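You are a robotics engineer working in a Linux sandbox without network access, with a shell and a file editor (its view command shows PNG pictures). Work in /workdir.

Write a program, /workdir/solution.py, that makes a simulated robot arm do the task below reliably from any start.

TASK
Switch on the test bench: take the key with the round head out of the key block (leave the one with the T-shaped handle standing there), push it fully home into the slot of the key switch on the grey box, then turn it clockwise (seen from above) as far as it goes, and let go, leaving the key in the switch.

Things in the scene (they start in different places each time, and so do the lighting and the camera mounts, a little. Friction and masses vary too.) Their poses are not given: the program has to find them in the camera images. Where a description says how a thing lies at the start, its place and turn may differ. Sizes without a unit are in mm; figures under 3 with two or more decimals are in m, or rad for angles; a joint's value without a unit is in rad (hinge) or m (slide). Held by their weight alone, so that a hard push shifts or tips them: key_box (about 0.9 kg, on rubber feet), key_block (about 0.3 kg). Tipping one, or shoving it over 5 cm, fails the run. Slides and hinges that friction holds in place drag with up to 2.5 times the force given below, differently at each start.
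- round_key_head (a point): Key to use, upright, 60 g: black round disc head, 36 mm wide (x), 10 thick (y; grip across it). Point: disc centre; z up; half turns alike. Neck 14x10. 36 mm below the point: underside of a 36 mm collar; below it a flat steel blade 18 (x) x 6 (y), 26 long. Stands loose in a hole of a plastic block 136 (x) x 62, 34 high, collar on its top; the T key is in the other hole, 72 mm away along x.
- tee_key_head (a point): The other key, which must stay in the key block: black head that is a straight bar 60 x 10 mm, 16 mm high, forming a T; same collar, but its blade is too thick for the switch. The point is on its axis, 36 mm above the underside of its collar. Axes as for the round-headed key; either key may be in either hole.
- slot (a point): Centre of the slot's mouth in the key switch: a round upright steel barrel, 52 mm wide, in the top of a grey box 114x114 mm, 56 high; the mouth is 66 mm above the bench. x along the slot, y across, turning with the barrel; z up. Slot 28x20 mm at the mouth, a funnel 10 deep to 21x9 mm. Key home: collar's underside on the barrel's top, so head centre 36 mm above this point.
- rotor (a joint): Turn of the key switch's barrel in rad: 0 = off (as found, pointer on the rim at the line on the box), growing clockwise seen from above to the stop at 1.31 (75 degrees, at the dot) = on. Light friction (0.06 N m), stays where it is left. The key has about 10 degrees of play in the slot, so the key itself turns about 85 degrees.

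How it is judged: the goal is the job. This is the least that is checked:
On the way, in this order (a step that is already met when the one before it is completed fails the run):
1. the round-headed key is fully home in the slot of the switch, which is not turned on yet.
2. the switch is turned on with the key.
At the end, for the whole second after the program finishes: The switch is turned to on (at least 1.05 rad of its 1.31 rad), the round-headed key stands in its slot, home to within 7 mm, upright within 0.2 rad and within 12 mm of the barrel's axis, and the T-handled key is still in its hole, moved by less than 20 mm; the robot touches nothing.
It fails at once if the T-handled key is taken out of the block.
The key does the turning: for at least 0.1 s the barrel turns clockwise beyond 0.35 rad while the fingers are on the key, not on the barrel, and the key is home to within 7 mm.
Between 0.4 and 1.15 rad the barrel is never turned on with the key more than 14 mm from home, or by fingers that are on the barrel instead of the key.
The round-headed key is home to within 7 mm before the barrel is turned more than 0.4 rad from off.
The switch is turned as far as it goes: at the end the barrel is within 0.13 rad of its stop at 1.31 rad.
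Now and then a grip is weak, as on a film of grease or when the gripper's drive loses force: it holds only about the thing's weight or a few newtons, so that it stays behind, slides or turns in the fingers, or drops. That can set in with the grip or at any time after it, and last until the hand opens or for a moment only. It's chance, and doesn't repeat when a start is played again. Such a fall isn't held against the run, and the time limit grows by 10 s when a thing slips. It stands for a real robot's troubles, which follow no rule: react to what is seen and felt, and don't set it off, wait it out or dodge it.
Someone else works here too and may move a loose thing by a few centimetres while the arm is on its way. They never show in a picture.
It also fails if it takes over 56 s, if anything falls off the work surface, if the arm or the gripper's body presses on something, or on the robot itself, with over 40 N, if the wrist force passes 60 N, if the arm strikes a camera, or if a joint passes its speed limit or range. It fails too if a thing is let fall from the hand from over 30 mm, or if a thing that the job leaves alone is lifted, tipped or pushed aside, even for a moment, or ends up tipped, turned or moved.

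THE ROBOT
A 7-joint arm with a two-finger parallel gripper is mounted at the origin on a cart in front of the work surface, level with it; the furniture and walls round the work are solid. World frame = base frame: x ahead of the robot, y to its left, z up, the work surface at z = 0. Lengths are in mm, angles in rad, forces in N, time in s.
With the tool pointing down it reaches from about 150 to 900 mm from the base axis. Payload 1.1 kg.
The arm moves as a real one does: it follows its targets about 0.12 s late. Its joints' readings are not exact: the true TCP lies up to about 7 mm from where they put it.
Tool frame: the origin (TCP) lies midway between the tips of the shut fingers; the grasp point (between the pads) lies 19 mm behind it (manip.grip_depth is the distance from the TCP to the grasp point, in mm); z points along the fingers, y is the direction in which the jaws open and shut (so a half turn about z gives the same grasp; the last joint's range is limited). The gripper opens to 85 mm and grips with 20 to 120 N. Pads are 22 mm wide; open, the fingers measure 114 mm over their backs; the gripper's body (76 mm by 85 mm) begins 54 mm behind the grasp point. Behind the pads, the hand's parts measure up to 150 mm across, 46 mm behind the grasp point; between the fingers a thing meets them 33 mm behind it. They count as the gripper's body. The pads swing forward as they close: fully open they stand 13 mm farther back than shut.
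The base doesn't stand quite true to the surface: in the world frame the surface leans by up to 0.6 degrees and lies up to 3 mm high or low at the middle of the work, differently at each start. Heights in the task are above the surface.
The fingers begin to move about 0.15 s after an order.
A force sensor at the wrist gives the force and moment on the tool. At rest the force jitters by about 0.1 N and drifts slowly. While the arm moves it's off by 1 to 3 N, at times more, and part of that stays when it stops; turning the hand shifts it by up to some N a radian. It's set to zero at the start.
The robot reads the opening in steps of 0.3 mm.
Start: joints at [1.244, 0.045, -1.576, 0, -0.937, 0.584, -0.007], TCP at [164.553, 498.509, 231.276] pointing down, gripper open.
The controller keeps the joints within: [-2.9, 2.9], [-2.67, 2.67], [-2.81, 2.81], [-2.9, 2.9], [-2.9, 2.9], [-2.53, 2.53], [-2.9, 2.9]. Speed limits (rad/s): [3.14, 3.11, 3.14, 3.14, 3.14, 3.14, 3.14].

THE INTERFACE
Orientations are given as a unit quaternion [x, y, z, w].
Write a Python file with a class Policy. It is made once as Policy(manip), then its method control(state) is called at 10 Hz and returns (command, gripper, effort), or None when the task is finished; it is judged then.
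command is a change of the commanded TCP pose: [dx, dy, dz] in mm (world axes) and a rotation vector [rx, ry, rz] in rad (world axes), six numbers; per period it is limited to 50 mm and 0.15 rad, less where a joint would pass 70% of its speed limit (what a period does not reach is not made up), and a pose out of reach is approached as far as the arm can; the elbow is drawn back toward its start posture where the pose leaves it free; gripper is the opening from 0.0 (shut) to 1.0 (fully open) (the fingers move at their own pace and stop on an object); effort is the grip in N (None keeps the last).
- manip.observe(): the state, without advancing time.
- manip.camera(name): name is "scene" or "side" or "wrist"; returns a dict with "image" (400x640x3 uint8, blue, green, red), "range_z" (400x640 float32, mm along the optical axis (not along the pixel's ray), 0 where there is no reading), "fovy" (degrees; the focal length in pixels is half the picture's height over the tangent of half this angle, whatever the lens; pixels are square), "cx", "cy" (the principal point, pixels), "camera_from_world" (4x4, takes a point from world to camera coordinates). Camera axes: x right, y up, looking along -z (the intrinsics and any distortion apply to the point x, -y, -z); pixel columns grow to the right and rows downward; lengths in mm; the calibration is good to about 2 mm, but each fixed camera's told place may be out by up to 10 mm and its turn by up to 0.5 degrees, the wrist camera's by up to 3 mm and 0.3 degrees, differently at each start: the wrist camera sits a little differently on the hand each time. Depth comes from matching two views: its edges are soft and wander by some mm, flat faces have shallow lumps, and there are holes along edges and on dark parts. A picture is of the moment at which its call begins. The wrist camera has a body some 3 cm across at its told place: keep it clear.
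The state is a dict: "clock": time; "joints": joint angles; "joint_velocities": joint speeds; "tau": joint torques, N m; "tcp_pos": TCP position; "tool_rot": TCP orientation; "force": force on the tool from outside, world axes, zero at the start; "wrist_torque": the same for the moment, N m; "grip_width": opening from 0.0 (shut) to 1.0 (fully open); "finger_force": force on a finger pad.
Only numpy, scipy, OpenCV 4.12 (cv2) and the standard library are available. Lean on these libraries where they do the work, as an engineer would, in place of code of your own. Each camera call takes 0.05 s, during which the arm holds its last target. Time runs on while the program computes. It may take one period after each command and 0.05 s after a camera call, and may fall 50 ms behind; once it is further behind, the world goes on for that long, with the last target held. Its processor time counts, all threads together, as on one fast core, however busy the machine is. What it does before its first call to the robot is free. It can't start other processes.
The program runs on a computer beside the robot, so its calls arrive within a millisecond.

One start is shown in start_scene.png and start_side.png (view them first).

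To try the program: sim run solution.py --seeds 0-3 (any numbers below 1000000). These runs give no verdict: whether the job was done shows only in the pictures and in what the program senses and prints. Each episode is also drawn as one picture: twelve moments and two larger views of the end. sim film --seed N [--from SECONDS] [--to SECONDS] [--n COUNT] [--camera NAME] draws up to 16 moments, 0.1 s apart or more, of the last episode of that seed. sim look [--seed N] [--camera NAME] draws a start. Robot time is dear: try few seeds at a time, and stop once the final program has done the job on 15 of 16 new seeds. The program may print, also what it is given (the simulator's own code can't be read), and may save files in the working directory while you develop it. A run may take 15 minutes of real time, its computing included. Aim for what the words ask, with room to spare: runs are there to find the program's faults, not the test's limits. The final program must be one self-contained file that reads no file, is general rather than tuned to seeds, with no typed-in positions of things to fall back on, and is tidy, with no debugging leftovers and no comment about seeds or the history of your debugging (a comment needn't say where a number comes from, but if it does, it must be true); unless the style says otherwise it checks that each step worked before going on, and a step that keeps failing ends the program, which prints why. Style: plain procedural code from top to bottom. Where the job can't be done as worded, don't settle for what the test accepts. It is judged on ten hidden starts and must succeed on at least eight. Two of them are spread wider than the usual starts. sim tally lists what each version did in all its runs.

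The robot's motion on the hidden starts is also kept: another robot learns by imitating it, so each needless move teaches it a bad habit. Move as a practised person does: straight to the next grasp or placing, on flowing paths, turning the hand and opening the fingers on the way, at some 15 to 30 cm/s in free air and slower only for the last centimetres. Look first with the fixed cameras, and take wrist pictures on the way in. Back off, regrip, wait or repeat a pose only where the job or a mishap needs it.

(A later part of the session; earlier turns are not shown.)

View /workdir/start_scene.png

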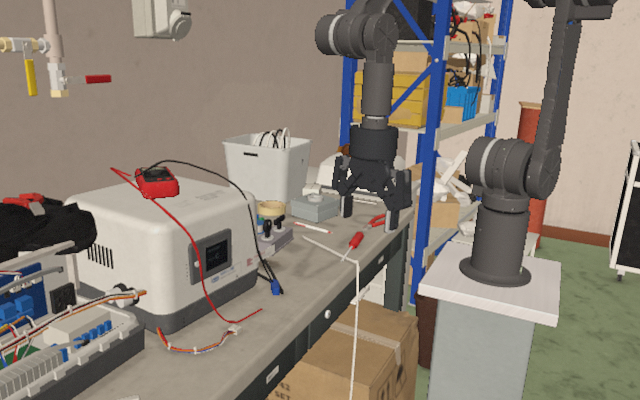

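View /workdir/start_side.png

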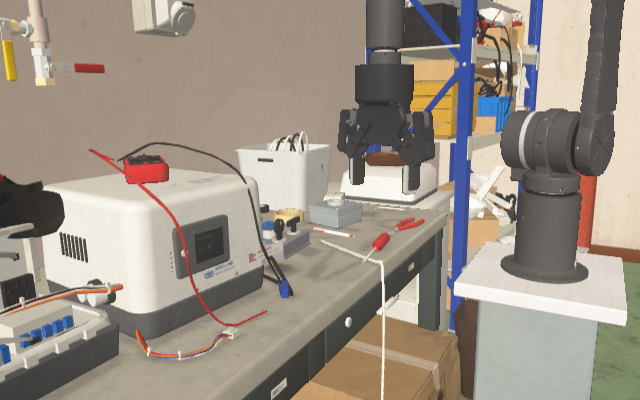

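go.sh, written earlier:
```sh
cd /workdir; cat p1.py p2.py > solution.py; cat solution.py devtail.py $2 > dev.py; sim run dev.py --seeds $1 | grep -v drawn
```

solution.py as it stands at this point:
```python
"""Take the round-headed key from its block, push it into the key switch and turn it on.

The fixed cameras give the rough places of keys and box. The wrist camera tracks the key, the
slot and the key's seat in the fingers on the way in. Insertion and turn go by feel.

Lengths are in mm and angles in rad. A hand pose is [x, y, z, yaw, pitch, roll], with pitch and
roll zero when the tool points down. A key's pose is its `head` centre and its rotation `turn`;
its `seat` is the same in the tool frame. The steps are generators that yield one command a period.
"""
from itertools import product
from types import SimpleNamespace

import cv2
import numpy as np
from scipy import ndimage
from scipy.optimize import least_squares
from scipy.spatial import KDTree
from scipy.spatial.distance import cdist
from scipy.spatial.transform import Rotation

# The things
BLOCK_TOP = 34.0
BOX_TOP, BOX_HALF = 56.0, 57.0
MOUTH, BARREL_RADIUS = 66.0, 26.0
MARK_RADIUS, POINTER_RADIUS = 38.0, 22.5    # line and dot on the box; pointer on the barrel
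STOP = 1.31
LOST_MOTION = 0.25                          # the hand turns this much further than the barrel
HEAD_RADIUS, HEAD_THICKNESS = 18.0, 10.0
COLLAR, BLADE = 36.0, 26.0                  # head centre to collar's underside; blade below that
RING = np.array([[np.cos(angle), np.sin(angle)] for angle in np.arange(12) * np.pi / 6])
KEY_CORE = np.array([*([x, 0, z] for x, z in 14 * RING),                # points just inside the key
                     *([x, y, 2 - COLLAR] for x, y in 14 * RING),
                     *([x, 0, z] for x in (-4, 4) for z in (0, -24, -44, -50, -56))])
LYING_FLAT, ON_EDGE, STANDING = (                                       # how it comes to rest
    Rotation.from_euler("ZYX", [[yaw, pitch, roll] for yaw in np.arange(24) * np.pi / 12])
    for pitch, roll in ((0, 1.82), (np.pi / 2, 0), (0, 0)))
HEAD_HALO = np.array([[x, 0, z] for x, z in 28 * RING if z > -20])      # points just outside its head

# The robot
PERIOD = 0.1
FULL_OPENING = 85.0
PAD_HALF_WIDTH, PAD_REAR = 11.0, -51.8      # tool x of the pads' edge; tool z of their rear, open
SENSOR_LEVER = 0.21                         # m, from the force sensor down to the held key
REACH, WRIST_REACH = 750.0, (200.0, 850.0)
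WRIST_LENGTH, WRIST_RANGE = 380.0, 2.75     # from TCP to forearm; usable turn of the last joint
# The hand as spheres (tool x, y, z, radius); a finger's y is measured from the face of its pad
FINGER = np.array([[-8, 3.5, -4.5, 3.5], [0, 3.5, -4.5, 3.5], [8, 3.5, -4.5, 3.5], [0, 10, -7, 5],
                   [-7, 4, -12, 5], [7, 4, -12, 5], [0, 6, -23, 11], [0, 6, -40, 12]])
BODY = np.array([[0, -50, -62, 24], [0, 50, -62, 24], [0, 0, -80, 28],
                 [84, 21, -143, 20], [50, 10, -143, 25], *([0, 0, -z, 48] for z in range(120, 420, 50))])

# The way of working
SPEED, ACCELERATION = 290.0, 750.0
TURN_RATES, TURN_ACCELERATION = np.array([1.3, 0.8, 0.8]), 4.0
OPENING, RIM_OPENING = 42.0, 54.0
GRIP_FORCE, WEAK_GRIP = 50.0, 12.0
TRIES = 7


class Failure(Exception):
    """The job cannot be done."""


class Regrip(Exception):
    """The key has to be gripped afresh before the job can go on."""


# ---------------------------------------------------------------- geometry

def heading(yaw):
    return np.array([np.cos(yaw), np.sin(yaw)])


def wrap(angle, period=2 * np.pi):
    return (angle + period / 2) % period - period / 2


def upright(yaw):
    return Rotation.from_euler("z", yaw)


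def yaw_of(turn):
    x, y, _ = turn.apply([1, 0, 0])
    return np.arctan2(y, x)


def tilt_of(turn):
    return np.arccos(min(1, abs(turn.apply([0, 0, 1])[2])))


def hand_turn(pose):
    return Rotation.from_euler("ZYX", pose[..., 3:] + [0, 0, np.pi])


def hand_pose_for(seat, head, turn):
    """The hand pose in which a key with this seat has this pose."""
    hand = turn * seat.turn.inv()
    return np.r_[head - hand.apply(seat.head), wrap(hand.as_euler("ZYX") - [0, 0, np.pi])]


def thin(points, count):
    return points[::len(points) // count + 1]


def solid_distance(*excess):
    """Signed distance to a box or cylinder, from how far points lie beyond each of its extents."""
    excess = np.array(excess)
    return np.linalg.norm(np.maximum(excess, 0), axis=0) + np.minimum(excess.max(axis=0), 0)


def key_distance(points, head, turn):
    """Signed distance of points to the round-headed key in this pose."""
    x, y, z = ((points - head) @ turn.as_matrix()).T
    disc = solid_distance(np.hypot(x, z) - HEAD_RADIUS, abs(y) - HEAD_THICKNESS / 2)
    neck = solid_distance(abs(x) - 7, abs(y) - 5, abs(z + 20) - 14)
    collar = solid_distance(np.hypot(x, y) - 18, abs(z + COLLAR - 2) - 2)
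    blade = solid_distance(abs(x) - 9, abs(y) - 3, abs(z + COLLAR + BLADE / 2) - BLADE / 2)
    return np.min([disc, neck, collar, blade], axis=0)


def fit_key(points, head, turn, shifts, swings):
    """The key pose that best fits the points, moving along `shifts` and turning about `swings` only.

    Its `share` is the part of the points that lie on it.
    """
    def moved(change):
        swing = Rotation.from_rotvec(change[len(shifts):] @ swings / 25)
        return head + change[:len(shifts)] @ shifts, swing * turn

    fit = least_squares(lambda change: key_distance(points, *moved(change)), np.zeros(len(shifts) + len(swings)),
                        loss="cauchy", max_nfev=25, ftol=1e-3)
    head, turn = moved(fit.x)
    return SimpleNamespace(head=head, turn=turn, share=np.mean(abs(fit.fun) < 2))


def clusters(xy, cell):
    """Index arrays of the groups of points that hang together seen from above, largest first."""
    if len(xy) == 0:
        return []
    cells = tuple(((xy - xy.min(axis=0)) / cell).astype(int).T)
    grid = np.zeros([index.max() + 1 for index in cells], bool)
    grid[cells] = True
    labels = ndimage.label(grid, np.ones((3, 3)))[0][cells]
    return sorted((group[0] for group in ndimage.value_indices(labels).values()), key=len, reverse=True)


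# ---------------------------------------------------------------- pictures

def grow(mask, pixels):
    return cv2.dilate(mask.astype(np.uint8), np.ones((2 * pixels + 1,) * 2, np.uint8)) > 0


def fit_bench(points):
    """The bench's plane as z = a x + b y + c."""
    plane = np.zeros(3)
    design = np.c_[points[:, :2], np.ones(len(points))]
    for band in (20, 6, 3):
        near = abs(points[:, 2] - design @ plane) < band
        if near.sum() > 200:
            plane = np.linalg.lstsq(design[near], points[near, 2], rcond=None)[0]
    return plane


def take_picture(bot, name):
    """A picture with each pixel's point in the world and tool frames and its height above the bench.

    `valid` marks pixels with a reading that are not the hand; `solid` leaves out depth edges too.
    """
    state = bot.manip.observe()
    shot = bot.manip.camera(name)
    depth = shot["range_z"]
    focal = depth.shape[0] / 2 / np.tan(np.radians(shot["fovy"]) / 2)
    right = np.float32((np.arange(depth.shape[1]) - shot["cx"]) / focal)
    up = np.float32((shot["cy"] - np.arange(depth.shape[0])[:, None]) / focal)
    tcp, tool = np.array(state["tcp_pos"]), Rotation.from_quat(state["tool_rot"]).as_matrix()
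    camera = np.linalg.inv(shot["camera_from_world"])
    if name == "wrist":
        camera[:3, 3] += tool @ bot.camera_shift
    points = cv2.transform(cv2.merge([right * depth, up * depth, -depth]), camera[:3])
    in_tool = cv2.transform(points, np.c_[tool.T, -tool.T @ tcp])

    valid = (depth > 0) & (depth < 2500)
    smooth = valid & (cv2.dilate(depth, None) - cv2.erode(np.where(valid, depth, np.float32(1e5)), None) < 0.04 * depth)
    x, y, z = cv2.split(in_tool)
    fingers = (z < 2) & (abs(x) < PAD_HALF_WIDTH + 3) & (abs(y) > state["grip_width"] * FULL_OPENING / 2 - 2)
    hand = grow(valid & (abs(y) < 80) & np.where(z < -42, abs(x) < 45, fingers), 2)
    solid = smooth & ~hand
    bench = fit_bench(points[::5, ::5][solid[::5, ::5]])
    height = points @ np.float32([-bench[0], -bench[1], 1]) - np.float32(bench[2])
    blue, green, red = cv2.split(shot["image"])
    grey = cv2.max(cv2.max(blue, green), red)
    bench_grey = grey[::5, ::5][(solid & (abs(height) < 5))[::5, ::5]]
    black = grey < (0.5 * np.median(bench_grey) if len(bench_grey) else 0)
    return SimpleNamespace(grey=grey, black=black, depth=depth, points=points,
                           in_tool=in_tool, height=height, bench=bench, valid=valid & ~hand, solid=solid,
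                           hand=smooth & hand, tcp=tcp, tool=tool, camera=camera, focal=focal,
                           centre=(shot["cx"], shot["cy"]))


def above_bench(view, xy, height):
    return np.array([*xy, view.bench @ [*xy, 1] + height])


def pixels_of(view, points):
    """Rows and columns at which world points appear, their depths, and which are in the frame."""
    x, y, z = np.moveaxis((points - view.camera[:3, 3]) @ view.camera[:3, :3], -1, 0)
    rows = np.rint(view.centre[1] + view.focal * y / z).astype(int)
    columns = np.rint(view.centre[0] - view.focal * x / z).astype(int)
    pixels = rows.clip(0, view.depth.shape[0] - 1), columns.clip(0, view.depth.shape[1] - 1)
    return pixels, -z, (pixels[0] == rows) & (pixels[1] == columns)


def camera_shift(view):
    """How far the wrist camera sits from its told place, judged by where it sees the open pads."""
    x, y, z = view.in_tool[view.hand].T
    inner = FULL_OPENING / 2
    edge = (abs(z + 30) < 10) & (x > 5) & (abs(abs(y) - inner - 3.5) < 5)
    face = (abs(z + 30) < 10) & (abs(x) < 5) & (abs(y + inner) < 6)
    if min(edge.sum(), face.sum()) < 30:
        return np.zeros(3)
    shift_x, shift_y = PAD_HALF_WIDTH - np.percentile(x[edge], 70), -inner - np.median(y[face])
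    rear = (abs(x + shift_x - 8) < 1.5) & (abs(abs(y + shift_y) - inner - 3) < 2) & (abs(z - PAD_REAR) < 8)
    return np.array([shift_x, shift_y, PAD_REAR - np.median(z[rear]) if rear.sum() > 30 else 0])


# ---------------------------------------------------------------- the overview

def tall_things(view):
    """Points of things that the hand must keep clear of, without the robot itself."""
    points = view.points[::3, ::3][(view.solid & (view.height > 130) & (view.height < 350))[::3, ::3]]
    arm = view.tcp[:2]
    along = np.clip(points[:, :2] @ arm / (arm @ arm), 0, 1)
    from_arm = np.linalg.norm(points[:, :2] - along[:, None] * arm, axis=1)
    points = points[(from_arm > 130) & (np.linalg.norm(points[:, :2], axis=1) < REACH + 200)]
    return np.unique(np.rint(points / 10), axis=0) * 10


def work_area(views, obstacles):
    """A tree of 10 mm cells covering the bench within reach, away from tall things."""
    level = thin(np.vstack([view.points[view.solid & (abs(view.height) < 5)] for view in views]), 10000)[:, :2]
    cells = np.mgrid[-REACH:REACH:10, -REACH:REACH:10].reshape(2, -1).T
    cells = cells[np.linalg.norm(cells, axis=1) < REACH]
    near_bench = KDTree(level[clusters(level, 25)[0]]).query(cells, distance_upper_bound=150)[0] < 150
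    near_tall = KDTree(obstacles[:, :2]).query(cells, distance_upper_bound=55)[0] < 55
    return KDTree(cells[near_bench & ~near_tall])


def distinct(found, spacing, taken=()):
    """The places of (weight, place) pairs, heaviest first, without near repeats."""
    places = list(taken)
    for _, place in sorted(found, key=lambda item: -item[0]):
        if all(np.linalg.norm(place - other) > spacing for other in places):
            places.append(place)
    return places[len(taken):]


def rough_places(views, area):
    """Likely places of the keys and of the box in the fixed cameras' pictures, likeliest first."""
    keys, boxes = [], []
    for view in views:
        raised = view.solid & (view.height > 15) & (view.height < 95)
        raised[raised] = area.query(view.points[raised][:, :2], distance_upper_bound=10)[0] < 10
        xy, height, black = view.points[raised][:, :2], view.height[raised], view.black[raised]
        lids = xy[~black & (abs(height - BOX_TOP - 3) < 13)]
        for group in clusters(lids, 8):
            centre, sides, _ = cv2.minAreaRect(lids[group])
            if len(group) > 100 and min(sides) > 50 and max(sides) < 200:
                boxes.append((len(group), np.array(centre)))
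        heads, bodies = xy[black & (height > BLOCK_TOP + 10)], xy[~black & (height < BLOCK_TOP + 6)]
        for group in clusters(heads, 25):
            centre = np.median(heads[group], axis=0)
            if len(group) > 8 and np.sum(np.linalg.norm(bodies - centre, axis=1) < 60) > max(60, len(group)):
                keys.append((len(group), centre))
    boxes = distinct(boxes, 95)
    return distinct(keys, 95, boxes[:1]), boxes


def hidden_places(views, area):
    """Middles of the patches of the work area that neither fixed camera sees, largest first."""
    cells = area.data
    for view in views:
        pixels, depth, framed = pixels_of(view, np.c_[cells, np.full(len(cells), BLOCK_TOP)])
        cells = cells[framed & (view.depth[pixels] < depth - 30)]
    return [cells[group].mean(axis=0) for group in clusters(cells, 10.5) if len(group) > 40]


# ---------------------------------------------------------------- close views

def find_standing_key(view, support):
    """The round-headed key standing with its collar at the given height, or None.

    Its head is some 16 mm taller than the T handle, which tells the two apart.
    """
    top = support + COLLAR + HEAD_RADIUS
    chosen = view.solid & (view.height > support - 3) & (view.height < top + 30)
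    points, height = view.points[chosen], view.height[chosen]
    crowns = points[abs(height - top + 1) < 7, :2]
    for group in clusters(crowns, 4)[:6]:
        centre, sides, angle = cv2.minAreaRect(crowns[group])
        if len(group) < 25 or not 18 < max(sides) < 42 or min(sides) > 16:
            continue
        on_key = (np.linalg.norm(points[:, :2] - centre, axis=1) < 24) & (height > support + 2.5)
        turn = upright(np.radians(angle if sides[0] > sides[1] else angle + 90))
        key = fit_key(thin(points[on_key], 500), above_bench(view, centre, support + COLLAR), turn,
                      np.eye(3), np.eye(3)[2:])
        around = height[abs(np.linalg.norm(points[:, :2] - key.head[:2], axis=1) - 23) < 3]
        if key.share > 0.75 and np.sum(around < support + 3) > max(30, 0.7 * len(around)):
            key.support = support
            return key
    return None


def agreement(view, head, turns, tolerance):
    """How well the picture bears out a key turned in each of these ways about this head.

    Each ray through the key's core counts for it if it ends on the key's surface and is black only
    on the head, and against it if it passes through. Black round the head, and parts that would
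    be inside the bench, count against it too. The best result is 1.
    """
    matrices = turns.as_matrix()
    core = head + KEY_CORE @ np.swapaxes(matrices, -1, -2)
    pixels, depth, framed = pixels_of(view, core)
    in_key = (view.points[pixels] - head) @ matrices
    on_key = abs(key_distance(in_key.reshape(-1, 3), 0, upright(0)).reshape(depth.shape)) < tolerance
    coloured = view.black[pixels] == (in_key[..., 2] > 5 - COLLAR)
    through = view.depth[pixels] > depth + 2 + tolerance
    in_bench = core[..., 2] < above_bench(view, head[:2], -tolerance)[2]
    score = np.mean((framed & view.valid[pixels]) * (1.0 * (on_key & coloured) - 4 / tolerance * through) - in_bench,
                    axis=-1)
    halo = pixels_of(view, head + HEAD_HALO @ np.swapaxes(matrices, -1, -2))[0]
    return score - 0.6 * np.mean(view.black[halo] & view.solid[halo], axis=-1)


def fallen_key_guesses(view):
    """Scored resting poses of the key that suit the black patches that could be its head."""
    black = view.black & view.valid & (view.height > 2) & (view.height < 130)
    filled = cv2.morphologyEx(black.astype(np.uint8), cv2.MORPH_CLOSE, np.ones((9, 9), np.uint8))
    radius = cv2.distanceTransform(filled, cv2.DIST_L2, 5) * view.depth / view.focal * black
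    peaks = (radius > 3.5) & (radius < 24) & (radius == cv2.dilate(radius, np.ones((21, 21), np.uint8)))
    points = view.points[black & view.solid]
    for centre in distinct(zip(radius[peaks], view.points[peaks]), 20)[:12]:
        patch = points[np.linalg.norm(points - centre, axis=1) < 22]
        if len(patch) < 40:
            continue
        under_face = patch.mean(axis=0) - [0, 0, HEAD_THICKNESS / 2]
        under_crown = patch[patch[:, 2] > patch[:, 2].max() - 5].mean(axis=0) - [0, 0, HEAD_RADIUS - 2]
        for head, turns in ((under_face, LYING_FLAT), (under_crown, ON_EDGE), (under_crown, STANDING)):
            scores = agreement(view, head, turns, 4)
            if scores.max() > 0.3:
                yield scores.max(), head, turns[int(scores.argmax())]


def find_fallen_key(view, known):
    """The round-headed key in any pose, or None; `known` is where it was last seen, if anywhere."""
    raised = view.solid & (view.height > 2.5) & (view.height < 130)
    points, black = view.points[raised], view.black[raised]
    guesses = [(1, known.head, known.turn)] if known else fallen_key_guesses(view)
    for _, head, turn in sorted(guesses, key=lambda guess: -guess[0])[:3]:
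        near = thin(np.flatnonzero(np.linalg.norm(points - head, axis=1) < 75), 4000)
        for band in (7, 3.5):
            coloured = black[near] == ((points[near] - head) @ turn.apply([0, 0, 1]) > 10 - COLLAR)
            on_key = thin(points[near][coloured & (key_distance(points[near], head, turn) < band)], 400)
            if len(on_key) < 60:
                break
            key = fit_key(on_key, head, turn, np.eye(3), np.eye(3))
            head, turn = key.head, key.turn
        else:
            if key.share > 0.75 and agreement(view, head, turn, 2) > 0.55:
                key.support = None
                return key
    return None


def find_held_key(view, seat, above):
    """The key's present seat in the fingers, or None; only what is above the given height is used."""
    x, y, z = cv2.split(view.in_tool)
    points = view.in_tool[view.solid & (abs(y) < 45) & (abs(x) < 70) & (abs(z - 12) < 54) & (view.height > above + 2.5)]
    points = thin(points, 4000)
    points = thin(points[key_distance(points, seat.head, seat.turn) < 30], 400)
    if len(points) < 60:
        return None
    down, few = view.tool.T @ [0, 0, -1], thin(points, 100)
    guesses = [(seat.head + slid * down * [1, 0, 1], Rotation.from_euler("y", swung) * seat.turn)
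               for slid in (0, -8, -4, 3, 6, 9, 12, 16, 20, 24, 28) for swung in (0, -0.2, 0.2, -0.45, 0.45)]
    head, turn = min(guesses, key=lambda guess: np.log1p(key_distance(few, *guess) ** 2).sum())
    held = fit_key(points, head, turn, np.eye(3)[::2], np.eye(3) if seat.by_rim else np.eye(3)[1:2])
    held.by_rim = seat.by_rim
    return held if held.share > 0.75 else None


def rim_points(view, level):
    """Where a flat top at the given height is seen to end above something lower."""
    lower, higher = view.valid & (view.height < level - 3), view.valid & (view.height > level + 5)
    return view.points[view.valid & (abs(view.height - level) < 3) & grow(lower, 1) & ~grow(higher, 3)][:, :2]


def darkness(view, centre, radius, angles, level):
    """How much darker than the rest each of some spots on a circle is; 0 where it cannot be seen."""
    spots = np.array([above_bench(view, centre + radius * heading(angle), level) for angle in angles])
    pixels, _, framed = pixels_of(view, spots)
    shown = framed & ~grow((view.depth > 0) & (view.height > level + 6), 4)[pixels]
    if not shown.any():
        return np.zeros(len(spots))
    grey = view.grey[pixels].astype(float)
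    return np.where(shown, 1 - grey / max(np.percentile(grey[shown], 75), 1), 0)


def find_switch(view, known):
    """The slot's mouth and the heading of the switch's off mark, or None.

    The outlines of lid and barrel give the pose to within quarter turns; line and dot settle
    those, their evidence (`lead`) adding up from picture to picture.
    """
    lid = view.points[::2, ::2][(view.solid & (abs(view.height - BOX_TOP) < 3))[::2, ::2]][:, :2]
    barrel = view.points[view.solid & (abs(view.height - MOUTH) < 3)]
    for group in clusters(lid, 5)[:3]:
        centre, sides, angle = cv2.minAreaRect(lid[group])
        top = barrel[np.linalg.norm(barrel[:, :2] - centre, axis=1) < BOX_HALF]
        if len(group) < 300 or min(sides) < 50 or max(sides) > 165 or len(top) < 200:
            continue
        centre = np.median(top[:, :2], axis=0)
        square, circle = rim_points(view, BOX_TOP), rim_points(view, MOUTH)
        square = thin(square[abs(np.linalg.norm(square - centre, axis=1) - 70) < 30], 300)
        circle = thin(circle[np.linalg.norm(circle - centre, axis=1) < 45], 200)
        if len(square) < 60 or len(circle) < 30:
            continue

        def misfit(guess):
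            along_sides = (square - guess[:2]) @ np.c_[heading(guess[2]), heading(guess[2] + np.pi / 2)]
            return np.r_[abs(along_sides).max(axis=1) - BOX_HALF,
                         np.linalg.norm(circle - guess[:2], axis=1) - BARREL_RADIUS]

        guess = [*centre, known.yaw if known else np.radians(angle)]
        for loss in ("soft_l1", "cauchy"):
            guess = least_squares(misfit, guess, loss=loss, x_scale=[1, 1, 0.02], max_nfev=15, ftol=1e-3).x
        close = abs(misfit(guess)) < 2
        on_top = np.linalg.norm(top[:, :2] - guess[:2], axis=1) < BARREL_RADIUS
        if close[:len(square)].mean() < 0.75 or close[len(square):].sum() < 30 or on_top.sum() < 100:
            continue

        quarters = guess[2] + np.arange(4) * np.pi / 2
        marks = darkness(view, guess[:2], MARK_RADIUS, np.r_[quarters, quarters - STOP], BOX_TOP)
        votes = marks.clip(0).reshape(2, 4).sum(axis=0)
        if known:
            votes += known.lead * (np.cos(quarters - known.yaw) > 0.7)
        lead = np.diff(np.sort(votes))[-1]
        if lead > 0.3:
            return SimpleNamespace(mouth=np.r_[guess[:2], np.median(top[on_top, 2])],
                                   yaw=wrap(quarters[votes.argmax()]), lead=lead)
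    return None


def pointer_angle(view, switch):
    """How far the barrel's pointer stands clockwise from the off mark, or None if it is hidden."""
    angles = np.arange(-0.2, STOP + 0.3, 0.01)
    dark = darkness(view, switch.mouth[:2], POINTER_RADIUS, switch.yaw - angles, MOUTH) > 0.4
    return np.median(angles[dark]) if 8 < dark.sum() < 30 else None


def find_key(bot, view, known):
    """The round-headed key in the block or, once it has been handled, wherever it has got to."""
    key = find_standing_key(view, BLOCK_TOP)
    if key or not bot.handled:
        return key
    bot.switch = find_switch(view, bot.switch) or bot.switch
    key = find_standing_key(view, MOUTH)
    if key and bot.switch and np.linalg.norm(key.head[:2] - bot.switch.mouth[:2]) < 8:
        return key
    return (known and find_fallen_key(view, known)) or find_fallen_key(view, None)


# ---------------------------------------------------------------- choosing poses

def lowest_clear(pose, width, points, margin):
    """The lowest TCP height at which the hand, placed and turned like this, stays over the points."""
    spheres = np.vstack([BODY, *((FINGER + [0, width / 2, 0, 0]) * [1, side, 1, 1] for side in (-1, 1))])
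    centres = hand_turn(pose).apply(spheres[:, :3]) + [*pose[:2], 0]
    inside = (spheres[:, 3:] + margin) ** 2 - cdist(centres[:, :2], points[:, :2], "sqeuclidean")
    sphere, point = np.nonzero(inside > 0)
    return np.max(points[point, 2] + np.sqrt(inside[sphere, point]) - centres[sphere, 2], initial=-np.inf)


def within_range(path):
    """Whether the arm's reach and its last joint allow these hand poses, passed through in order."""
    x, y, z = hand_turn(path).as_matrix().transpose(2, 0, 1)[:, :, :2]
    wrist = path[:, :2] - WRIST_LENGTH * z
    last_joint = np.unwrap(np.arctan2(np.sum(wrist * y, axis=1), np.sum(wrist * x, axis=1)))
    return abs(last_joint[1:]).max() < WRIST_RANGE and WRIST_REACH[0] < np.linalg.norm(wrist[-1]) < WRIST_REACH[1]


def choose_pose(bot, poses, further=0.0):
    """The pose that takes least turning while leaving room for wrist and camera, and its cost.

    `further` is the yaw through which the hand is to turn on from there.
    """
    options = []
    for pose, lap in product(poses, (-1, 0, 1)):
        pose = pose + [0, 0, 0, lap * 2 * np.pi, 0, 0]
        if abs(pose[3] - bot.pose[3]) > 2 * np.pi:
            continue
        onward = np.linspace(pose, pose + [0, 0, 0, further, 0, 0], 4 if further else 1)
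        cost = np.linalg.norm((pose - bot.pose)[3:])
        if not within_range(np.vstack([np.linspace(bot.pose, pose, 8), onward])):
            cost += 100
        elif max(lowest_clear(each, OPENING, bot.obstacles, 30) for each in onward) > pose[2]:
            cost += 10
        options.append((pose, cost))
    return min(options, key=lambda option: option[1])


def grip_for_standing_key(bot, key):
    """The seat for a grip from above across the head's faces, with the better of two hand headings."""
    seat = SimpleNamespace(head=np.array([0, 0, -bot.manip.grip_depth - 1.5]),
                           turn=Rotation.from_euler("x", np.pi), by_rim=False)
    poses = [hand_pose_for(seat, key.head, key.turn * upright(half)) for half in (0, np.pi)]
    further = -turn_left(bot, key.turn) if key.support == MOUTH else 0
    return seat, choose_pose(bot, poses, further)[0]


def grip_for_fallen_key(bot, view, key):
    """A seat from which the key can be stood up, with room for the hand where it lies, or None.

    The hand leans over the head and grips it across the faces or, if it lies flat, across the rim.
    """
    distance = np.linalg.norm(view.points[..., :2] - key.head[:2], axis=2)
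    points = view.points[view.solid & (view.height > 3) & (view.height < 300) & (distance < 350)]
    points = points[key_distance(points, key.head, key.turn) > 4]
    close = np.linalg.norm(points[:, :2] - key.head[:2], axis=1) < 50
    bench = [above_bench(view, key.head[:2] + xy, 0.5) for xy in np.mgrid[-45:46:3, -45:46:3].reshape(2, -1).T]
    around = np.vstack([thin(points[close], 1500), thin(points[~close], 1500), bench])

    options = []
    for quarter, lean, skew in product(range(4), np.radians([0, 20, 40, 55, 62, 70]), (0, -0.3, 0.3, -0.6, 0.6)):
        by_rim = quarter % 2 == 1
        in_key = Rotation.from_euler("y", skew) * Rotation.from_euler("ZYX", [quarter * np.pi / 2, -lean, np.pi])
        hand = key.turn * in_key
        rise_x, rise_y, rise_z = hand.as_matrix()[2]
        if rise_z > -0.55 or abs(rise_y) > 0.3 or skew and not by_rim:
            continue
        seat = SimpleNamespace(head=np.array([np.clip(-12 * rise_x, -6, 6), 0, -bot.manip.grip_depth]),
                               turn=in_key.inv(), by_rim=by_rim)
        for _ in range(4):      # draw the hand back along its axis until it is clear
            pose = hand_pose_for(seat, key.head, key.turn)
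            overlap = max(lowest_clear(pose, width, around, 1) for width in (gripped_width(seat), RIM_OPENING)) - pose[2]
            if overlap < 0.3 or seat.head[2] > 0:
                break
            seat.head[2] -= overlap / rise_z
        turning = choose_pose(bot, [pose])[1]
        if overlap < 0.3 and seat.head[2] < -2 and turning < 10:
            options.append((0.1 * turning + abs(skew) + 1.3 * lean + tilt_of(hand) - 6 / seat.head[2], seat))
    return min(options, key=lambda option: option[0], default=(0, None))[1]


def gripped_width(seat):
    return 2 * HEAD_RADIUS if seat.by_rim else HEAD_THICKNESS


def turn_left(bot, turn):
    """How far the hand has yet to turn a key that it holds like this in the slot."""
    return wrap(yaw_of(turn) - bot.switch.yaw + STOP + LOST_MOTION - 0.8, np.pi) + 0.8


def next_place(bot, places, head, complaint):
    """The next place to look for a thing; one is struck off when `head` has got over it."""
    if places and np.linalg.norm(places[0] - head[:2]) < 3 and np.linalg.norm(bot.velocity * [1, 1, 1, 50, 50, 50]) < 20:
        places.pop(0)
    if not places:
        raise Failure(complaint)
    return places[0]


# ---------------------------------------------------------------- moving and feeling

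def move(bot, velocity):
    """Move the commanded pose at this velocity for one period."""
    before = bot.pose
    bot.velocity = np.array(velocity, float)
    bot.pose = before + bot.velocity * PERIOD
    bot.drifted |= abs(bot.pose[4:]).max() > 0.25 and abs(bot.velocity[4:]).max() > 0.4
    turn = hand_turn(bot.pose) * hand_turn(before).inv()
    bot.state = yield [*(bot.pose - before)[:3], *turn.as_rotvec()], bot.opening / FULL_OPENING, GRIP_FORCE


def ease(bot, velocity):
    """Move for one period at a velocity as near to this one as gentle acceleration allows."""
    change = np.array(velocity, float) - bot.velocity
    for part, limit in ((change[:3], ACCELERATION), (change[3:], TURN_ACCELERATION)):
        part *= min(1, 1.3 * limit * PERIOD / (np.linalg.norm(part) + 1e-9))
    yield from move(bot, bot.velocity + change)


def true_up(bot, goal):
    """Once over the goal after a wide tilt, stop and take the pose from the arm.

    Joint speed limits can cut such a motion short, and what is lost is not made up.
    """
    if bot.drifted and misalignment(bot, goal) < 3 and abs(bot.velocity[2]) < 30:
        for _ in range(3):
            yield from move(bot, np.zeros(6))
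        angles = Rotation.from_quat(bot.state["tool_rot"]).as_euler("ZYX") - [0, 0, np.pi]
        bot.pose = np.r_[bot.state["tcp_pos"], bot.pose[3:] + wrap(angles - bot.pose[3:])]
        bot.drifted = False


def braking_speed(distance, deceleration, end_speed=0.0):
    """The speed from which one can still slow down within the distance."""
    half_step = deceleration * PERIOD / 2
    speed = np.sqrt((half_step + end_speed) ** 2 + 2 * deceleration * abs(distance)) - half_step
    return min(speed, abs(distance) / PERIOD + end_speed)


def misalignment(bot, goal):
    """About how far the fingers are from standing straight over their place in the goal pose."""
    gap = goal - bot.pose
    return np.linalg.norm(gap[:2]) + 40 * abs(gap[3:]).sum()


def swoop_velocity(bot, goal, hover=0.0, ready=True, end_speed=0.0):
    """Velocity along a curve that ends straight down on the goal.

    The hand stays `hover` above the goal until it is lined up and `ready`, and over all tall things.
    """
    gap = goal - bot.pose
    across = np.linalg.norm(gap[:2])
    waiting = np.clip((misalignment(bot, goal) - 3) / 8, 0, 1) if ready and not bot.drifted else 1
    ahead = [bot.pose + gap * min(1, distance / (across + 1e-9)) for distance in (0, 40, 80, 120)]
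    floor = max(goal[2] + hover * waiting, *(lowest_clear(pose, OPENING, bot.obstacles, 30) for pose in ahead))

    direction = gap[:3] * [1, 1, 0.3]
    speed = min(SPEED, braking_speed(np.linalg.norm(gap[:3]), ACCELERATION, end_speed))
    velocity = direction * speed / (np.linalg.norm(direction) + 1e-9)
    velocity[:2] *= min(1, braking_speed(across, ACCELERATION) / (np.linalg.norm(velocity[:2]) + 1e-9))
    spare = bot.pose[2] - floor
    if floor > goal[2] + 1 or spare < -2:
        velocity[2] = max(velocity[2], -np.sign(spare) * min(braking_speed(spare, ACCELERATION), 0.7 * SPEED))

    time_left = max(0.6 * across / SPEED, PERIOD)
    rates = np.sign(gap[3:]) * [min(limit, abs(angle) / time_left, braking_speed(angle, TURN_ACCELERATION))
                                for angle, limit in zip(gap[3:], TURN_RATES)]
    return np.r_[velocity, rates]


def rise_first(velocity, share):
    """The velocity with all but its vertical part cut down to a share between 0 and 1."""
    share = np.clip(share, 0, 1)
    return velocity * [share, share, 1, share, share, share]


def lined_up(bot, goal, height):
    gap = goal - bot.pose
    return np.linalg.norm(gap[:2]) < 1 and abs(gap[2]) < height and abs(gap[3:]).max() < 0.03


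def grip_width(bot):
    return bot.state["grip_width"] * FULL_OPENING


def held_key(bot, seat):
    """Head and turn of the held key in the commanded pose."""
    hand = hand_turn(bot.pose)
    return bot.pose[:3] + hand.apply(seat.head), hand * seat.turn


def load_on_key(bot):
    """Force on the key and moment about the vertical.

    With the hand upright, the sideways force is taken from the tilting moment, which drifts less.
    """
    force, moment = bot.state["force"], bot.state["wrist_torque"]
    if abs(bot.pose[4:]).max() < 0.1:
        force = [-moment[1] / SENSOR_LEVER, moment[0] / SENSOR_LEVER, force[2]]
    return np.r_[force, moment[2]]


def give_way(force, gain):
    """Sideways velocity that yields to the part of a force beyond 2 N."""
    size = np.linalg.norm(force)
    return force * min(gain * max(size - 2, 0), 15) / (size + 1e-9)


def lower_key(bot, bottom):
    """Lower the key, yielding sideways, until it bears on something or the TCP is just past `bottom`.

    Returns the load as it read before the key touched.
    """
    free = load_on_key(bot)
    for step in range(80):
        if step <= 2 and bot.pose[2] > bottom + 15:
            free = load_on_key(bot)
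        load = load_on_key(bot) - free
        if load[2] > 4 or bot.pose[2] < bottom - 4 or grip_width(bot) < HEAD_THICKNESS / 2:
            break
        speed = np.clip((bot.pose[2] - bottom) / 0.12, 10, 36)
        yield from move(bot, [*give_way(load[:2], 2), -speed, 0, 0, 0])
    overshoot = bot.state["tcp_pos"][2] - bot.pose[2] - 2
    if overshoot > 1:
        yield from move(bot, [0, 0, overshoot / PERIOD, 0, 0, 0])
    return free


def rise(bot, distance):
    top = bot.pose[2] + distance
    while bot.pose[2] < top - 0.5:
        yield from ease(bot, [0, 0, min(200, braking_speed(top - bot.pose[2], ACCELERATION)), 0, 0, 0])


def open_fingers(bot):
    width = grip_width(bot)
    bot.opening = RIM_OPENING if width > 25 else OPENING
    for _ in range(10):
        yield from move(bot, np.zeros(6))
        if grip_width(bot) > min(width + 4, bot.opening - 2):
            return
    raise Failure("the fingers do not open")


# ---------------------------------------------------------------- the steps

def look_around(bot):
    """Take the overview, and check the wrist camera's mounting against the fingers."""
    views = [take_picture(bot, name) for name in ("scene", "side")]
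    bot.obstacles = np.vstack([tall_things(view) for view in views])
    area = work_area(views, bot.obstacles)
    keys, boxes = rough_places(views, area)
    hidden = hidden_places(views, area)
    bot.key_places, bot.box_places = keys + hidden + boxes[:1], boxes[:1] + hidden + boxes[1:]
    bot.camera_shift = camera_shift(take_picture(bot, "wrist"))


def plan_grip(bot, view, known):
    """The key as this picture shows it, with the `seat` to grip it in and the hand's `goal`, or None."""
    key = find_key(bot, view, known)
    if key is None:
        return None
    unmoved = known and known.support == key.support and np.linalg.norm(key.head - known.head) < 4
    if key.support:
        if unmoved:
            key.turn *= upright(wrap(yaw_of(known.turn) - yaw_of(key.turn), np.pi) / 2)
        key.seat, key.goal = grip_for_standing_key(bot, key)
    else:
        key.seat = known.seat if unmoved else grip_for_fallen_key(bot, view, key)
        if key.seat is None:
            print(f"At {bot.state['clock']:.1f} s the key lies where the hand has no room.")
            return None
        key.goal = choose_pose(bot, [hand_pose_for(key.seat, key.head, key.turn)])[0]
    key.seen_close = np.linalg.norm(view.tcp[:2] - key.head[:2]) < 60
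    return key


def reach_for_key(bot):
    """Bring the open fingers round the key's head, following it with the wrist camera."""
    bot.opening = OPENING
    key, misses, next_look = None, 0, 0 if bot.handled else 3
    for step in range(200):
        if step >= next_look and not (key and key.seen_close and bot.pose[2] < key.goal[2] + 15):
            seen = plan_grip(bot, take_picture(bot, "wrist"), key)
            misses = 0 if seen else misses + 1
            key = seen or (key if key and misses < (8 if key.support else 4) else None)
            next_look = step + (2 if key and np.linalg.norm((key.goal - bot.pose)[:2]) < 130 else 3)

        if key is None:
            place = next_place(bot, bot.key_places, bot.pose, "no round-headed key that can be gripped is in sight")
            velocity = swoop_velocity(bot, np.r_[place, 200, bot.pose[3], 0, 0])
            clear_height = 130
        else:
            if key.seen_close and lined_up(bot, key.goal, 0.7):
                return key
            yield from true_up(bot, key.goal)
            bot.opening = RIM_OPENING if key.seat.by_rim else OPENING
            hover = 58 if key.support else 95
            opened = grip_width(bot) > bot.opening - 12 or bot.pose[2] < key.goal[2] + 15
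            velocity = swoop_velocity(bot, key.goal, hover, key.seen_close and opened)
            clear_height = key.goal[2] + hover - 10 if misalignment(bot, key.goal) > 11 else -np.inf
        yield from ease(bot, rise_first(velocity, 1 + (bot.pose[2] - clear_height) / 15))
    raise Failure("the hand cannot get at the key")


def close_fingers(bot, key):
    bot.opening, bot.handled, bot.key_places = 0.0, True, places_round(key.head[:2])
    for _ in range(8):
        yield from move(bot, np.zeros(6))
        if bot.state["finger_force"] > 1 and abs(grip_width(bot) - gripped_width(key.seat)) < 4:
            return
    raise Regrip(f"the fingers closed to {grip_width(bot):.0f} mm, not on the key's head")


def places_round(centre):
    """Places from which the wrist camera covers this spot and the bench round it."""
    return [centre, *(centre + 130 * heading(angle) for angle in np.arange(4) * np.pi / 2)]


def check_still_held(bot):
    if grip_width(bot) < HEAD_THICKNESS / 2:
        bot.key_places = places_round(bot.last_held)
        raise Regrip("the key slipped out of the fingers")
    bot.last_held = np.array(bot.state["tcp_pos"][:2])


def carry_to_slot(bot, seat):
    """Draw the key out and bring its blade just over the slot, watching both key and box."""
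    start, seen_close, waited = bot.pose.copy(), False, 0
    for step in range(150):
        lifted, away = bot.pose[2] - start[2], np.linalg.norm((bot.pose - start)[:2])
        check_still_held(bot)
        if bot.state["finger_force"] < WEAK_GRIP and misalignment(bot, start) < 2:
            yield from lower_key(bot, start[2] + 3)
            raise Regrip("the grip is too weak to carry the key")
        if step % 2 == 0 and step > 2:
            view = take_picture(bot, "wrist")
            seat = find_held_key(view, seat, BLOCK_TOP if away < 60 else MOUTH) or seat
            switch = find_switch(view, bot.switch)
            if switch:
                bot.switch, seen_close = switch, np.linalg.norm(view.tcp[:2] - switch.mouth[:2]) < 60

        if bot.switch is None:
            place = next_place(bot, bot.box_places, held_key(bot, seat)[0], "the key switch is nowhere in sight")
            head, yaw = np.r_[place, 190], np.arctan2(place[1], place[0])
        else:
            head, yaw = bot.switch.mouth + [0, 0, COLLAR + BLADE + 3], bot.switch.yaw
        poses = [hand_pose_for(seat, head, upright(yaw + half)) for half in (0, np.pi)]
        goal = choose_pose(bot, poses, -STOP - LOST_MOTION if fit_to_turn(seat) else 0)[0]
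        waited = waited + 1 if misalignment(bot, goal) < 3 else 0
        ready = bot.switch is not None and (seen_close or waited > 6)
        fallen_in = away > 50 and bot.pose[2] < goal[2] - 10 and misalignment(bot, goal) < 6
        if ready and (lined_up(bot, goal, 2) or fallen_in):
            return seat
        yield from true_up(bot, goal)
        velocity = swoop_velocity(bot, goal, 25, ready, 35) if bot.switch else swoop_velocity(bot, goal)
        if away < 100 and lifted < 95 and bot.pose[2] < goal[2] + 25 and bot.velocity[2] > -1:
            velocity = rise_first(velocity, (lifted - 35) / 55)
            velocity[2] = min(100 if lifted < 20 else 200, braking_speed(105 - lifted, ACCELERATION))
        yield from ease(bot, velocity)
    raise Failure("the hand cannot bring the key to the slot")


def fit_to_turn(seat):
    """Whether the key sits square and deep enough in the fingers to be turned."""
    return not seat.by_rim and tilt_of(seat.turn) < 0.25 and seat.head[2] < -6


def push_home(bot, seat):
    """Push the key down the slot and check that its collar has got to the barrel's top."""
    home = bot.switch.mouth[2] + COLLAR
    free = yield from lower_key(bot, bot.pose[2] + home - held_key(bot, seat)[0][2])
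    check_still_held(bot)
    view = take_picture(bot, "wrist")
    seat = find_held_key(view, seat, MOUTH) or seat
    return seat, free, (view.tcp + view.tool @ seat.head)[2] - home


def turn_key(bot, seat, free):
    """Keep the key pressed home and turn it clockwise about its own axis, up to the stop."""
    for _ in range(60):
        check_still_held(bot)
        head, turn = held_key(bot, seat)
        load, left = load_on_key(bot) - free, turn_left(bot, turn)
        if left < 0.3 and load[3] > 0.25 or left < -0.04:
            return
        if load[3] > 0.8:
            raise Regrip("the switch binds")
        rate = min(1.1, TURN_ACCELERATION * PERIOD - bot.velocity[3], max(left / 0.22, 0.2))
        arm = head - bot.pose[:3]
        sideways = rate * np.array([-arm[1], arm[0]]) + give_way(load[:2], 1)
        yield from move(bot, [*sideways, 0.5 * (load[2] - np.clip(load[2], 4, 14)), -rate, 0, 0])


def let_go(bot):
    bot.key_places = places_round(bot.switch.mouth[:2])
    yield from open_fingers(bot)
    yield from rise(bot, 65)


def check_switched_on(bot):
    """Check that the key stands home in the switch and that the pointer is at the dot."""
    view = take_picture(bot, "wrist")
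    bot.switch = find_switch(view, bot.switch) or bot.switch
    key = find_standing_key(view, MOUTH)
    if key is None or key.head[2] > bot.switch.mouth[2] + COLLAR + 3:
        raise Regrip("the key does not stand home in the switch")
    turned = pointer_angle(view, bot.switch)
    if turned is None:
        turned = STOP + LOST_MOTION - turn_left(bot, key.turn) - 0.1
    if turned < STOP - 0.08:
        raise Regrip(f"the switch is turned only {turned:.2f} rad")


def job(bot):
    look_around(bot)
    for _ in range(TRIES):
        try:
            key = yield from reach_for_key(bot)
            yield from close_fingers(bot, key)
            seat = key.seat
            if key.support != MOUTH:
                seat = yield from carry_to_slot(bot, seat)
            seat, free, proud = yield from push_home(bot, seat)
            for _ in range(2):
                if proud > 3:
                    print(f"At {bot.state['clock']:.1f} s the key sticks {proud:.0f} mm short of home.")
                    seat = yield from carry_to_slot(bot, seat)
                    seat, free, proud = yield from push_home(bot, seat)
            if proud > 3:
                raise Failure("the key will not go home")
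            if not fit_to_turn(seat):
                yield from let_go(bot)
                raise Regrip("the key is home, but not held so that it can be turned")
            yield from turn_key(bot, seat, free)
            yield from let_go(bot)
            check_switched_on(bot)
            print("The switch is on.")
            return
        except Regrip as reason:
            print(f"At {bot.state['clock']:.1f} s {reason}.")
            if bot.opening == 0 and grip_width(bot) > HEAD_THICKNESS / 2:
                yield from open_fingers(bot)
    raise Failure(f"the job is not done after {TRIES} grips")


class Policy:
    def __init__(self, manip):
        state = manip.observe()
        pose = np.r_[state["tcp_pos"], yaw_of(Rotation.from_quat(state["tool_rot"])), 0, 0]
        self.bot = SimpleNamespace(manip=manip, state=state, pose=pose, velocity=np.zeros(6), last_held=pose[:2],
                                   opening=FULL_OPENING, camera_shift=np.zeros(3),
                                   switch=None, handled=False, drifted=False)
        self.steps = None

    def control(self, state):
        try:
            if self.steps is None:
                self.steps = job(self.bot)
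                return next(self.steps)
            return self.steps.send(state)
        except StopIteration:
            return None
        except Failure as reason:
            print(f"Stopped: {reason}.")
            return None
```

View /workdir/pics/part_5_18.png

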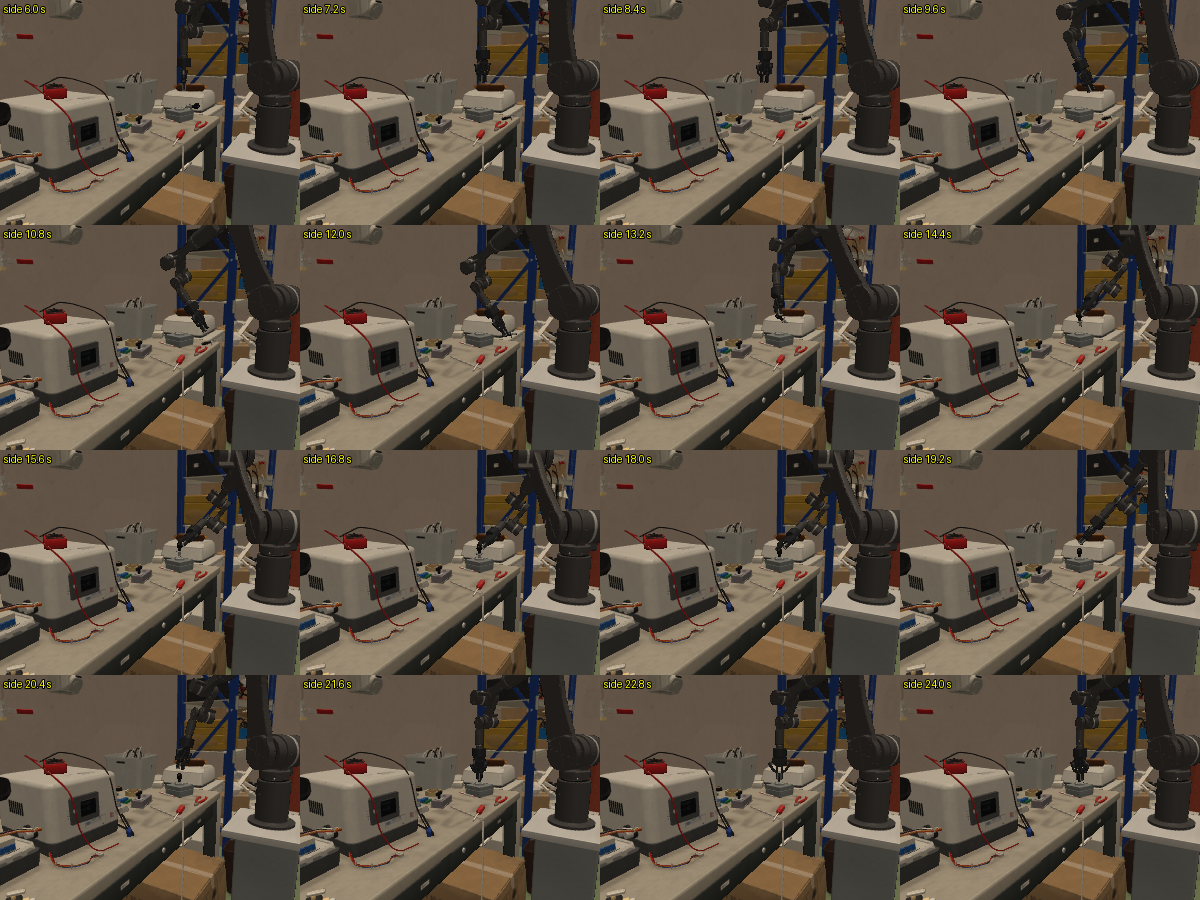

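```bash
cd /workdir; python3 - <<'E'
s=open('solution.py').read()
def rep(a,b):
    global s
    assert s.count(a)==1,a
    s=s.replace(a,b)
def between(a,b,new):
    global s
    i=s.index(a);j=s.index(b,i);s=s[:i]+new+s[j:]
rep("abs(bot.velocity[4:]).max() > 0.4","abs(bot.velocity[4:]).max() > 0.7")
rep("REACH, WRIST_REACH = 750.0,","REACH, WRIST_REACH = 780.0,")
rep("np.full(len(cells), BLOCK_TOP)","np.full(len(cells), BLOCK_TOP + COLLAR)")
rep("work area that neither fixed camera sees, largest first","work area where neither fixed camera would see a key")
rep('''        elif max(lowest_clear(each, OPENING, bot.obstacles, 30) for each in onward) > pose[2]:
            cost += 10
''','''        else:
            overlap = max(lowest_clear(each, OPENING, bot.obstacles, 25) for each in onward) - pose[2]
            cost += 10 + overlap / 5 if overlap > 0 else 0
''')
rep('''    floor = max(goal[2] + hover * waiting, *(lowest_clear(pose, OPENING, bot.obstacles, 30) for pose in ahead))
''','''    margin = min(10 + misalignment(bot, goal) / 2, 30)
    floor = max(goal[2] + hover * waiting, *(lowest_clear(pose, OPENING, bot.obstacles, margin) for pose in ahead))
''')
rep("np.clip(load[2], 4, 14)","np.clip(load[2], 4, 12)")
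between("def close_fingers(","def check_still_held",'''def expect_key_near(bot, centre):
    """Note the places from which to look for the key here, the part that the hand hides first."""
    bot.key_places = [centre, *(centre - 130 * heading(bot.pose[3] + quarter * np.pi / 2) for quarter in range(4))]


def close_fingers(bot, key):
    bot.opening, bot.handled = 0.0, True
    expect_key_near(bot, key.head[:2])
    for _ in range(8):
        yield from move(bot, np.zeros(6))
        if bot.state["finger_force"] > 1 and abs(grip_width(bot) - gripped_width(key.seat)) < 4:
            return
    raise Regrip(f"the fingers closed to {grip_width(bot):.0f} mm, not on the key's head")


''')
rep('''    if grip_width(bot) < HEAD_THICKNESS / 2:
        bot.key_places = places_round(bot.last_held)
        raise Regrip("the key slipped out of the fingers")
    bot.last_held = np.array(bot.state["tcp_pos"][:2])
''','''    if grip_width(bot) < HEAD_THICKNESS / 2:
        expect_key_near(bot, np.array(bot.state["tcp_pos"][:2]))
        raise Regrip("the key slipped out of the fingers")
''')
rep(" last_held=pose[:2],","")
rep("bot.key_places = places_round(bot.switch.mouth[:2])","expect_key_near(bot, bot.switch.mouth[:2])")
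between("def carry_to_slot(","def fit_to_turn",'''def blade_tip(seat):
    return seat.head + seat.turn.apply([0, 0, -COLLAR - BLADE])


def slot_goal(bot, seat):
    """The hand pose with the blade just over the slot or, until that is seen, a pose to look from."""
    if bot.switch is None:
        place = next_place(bot, bot.box_places, held_key(bot, seat)[0], "the key switch is nowhere in sight")
        head, yaw = np.r_[place, 190], np.arctan2(place[1], place[0])
    else:
        head, yaw = bot.switch.mouth + [0, 0, COLLAR + BLADE + 3], bot.switch.yaw
    poses = [hand_pose_for(seat, head, upright(yaw + half)) for half in (0, np.pi)]
    return choose_pose(bot, poses, -STOP - LOST_MOTION if fit_to_turn(seat) else 0)[0]


def carry_to_slot(bot, seat):
    """Draw the key out and bring its blade just over the slot, watching both key and box."""
    start, lifting, seen_close, waited = bot.pose.copy(), True, False, 0
    for step in range(150):
        lifted, away = bot.pose[2] - start[2], np.linalg.norm((bot.pose - start)[:2])
        check_still_held(bot)
        if bot.state["finger_force"] < WEAK_GRIP and misalignment(bot, start) < 2:
            yield from lower_key(bot, start[2] + 3)
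            raise Regrip("the grip is too weak to carry the key")
        if step % 2 == 0 and step >= 4:
            view = take_picture(bot, "wrist")
            held = find_held_key(view, seat, BLOCK_TOP if away < 60 else MOUTH)
            if held and (lifting or np.linalg.norm(blade_tip(held) - blade_tip(seat)) > 1.5):
                seat = held
            switch = find_switch(view, bot.switch)
            if switch:
                bot.switch, seen_close = switch, np.linalg.norm(view.tcp[:2] - switch.mouth[:2]) < 60

        goal = slot_goal(bot, seat)
        if bot.switch is None:
            velocity = swoop_velocity(bot, goal)
        else:
            waited = waited + 1 if misalignment(bot, goal) < 3 else 0
            ready = seen_close or waited > 6
            slid_in = not lifting and bot.pose[2] < goal[2] - 5 and misalignment(bot, goal) < 6
            if ready and (lined_up(bot, goal, 2) or slid_in):
                return seat
            yield from true_up(bot, goal)
            velocity = swoop_velocity(bot, goal, 25, ready, end_speed=35)
        lifting = lifting and lifted < 95 and bot.pose[2] < goal[2] + 25
        if lifting:
            velocity = rise_first(velocity, (lifted - 35) / 55)
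            velocity[2] = min(100 if lifted < 20 else 200, braking_speed(105 - lifted, ACCELERATION))
        yield from ease(bot, velocity)
    raise Failure("the hand cannot bring the key to the slot")


''')
open('solution.py','w').write(s)
E
awk 'length>120{print FILENAME": "FNR}' solution.py; python3 -m pyflakes solution.py 2>&1 | head; sed -n '/^# -* the steps/,$p' solution.py | tail -n 130; rm -r logs/*; bash go.sh 20-27
```

```text
solution.py: 545
solution.py: 566
            view = take_picture(bot, "wrist")
            held = find_held_key(view, seat, BLOCK_TOP if away < 60 else MOUTH)
            if held and (lifting or np.linalg.norm(blade_tip(held) - blade_tip(seat)) > 1.5):
                seat = held
            switch = find_switch(view, bot.switch)
            if switch:
                bot.switch, seen_close = switch, np.linalg.norm(view.tcp[:2] - switch.mouth[:2]) < 60

        goal = slot_goal(bot, seat)
        if bot.switch is None:
            velocity = swoop_velocity(bot, goal)
        else:
            waited = waited + 1 if misalignment(bot, goal) < 3 else 0
            ready = seen_close or waited > 6
            slid_in = not lifting and bot.pose[2] < goal[2] - 5 and misalignment(bot, goal) < 6
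            if ready and (lined_up(bot, goal, 2) or slid_in):
                return seat
            yield from true_up(bot, goal)
            velocity = swoop_velocity(bot, goal, 25, ready, end_speed=35)
        lifting = lifting and lifted < 95 and bot.pose[2] < goal[2] + 25
        if lifting:
            velocity = rise_first(velocity, (lifted - 35) / 55)
            velocity[2] = min(100 if lifted < 20 else 200, braking_speed(105 - lifted, ACCELERATION))
        yield from ease(bot, velocity)
    raise Failure("the hand cannot bring the key to the slot")


def fit_to_turn(seat):
    """Whether the key sits square and deep enough in the fingers to be turned."""
    return not seat.by_rim and tilt_of(seat.turn) < 0.25 and seat.head[2] < -6


def push_home(bot, seat):
    """Push the key down the slot and check that its collar has got to the barrel's top."""
    home = bot.switch.mouth[2] + COLLAR
    free = yield from lower_key(bot, bot.pose[2] + home - held_key(bot, seat)[0][2])
    check_still_held(bot)
    view = take_picture(bot, "wrist")
    seat = find_held_key(view, seat, MOUTH) or seat
    return seat, free, (view.tcp + view.tool @ seat.head)[2] - home


def turn_key(bot, seat, free):
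    """Keep the key pressed home and turn it clockwise about its own axis, up to the stop."""
    for _ in range(60):
        check_still_held(bot)
        head, turn = held_key(bot, seat)
        load, left = load_on_key(bot) - free, turn_left(bot, turn)
        if left < 0.3 and load[3] > 0.25 or left < -0.04:
            return
        if load[3] > 0.8:
            raise Regrip("the switch binds")
        rate = min(1.1, TURN_ACCELERATION * PERIOD - bot.velocity[3], max(left / 0.22, 0.2))
        arm = head - bot.pose[:3]
        sideways = rate * np.array([-arm[1], arm[0]]) + give_way(load[:2], 1)
        yield from move(bot, [*sideways, 0.5 * (load[2] - np.clip(load[2], 4, 12)), -rate, 0, 0])


def let_go(bot):
    expect_key_near(bot, bot.switch.mouth[:2])
    yield from open_fingers(bot)
    yield from rise(bot, 65)


def check_switched_on(bot):
    """Check that the key stands home in the switch and that the pointer is at the dot."""
    view = take_picture(bot, "wrist")
    bot.switch = find_switch(view, bot.switch) or bot.switch
    key = find_standing_key(view, MOUTH)
    if key is None or key.head[2] > bot.switch.mouth[2] + COLLAR + 3:
        raise Regrip("the key does not stand home in the switch")
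    turned = pointer_angle(view, bot.switch)
    if turned is None:
        turned = STOP + LOST_MOTION - turn_left(bot, key.turn) - 0.1
    if turned < STOP - 0.08:
        raise Regrip(f"the switch is turned only {turned:.2f} rad")


def job(bot):
    look_around(bot)
    for _ in range(TRIES):
        try:
            key = yield from reach_for_key(bot)
            yield from close_fingers(bot, key)
            seat = key.seat
            if key.support != MOUTH:
                seat = yield from carry_to_slot(bot, seat)
            seat, free, proud = yield from push_home(bot, seat)
            for _ in range(2):
                if proud > 3:
                    print(f"At {bot.state['clock']:.1f} s the key sticks {proud:.0f} mm short of home.")
                    seat = yield from carry_to_slot(bot, seat)
                    seat, free, proud = yield from push_home(bot, seat)
            if proud > 3:
                raise Failure("the key will not go home")
            if not fit_to_turn(seat):
                yield from let_go(bot)
                raise Regrip("the key is home, but not held so that it can be turned")
            yield from turn_key(bot, seat, free)
            yield from let_go(bot)
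            check_switched_on(bot)
            print("The switch is on.")
            return
        except Regrip as reason:
            print(f"At {bot.state['clock']:.1f} s {reason}.")
            if bot.opening == 0 and grip_width(bot) > HEAD_THICKNESS / 2:
                yield from open_fingers(bot)
    raise Failure(f"the job is not done after {TRIES} grips")


class Policy:
    def __init__(self, manip):
        state = manip.observe()
        pose = np.r_[state["tcp_pos"], yaw_of(Rotation.from_quat(state["tool_rot"])), 0, 0]
        self.bot = SimpleNamespace(manip=manip, state=state, pose=pose, velocity=np.zeros(6),
                                   opening=FULL_OPENING, camera_shift=np.zeros(3),
                                   switch=None, handled=False, drifted=False)
        self.steps = None

    def control(self, state):
        try:
            if self.steps is None:
                self.steps = job(self.bot)
                return next(self.steps)
            return self.steps.send(state)
        except StopIteration:
            return None
        except Failure as reason:
            print(f"Stopped: {reason}.")
            return None
seed 20: ran (11.15 s)
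  peaks (forces smoothed over 0.04 s; joint_speed as a share of its limit): {'wrist_N': 19.96, 'joint_speed': 0.55}; upsets: ['key_box was moved 26 mm at 4.6 s']
  printed:
    The switch is on.
    log 06847775
seed 21: ran (11.1 s)
  peaks (forces smoothed over 0.04 s; joint_speed as a share of its limit): {'wrist_N': 21.13, 'joint_speed': 0.33}
  printed:
    The switch is on.
    log 06841069
seed 22: ran (11.15 s)
  peaks (forces smoothed over 0.04 s; joint_speed as a share of its limit): {'wrist_N': 21.78, 'joint_speed': 0.47}
  printed:
    The switch is on.
    log 06832663
seed 23: ran (13.2 s)
  peaks (forces smoothed over 0.04 s; joint_speed as a share of its limit): {'wrist_N': 21.81, 'joint_speed': 0.37}; upsets: ['key_box was moved 27 mm at 2.2 s']
  printed:
    At 7.6 s the key is home, but not held so that it can be turned.
    The switch is on.
    log 07013327
seed 24: ran (10.9 s)
  peaks (forces smoothed over 0.04 s; joint_speed as a share of its limit): {'wrist_N': 19.84, 'joint_speed': 0.33}; upsets: ['key_box was moved 35 mm at 4.5 s']
  printed:
    The switch is on.
    log 07410949
seed 25: ran (14.55 s)
  peaks (forces smoothed over 0.04 s; joint_speed as a share of its limit): {'wrist_N': 20.47, 'joint_speed': 0.52}
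  printed:
    The switch is on.
    log 07603548
seed 26: ran (13.3 s)
  peaks (forces smoothed over 0.04 s; joint_speed as a share of its limit): {'wrist_N': 19.1, 'joint_speed': 0.34}
  printed:
    At 7.8 s the key is home, but not held so that it can be turned.
    The switch is on.
    log 07678972
seed 27: ran (11.5 s)
  peaks (forces smoothed over 0.04 s; joint_speed as a share of its limit): {'wrist_N': 20.75, 'joint_speed': 0.36}; upsets: ['key_box was moved 32 mm at 2.5 s']
  printed:
    The switch is on.
    log 07567482
8 run
```

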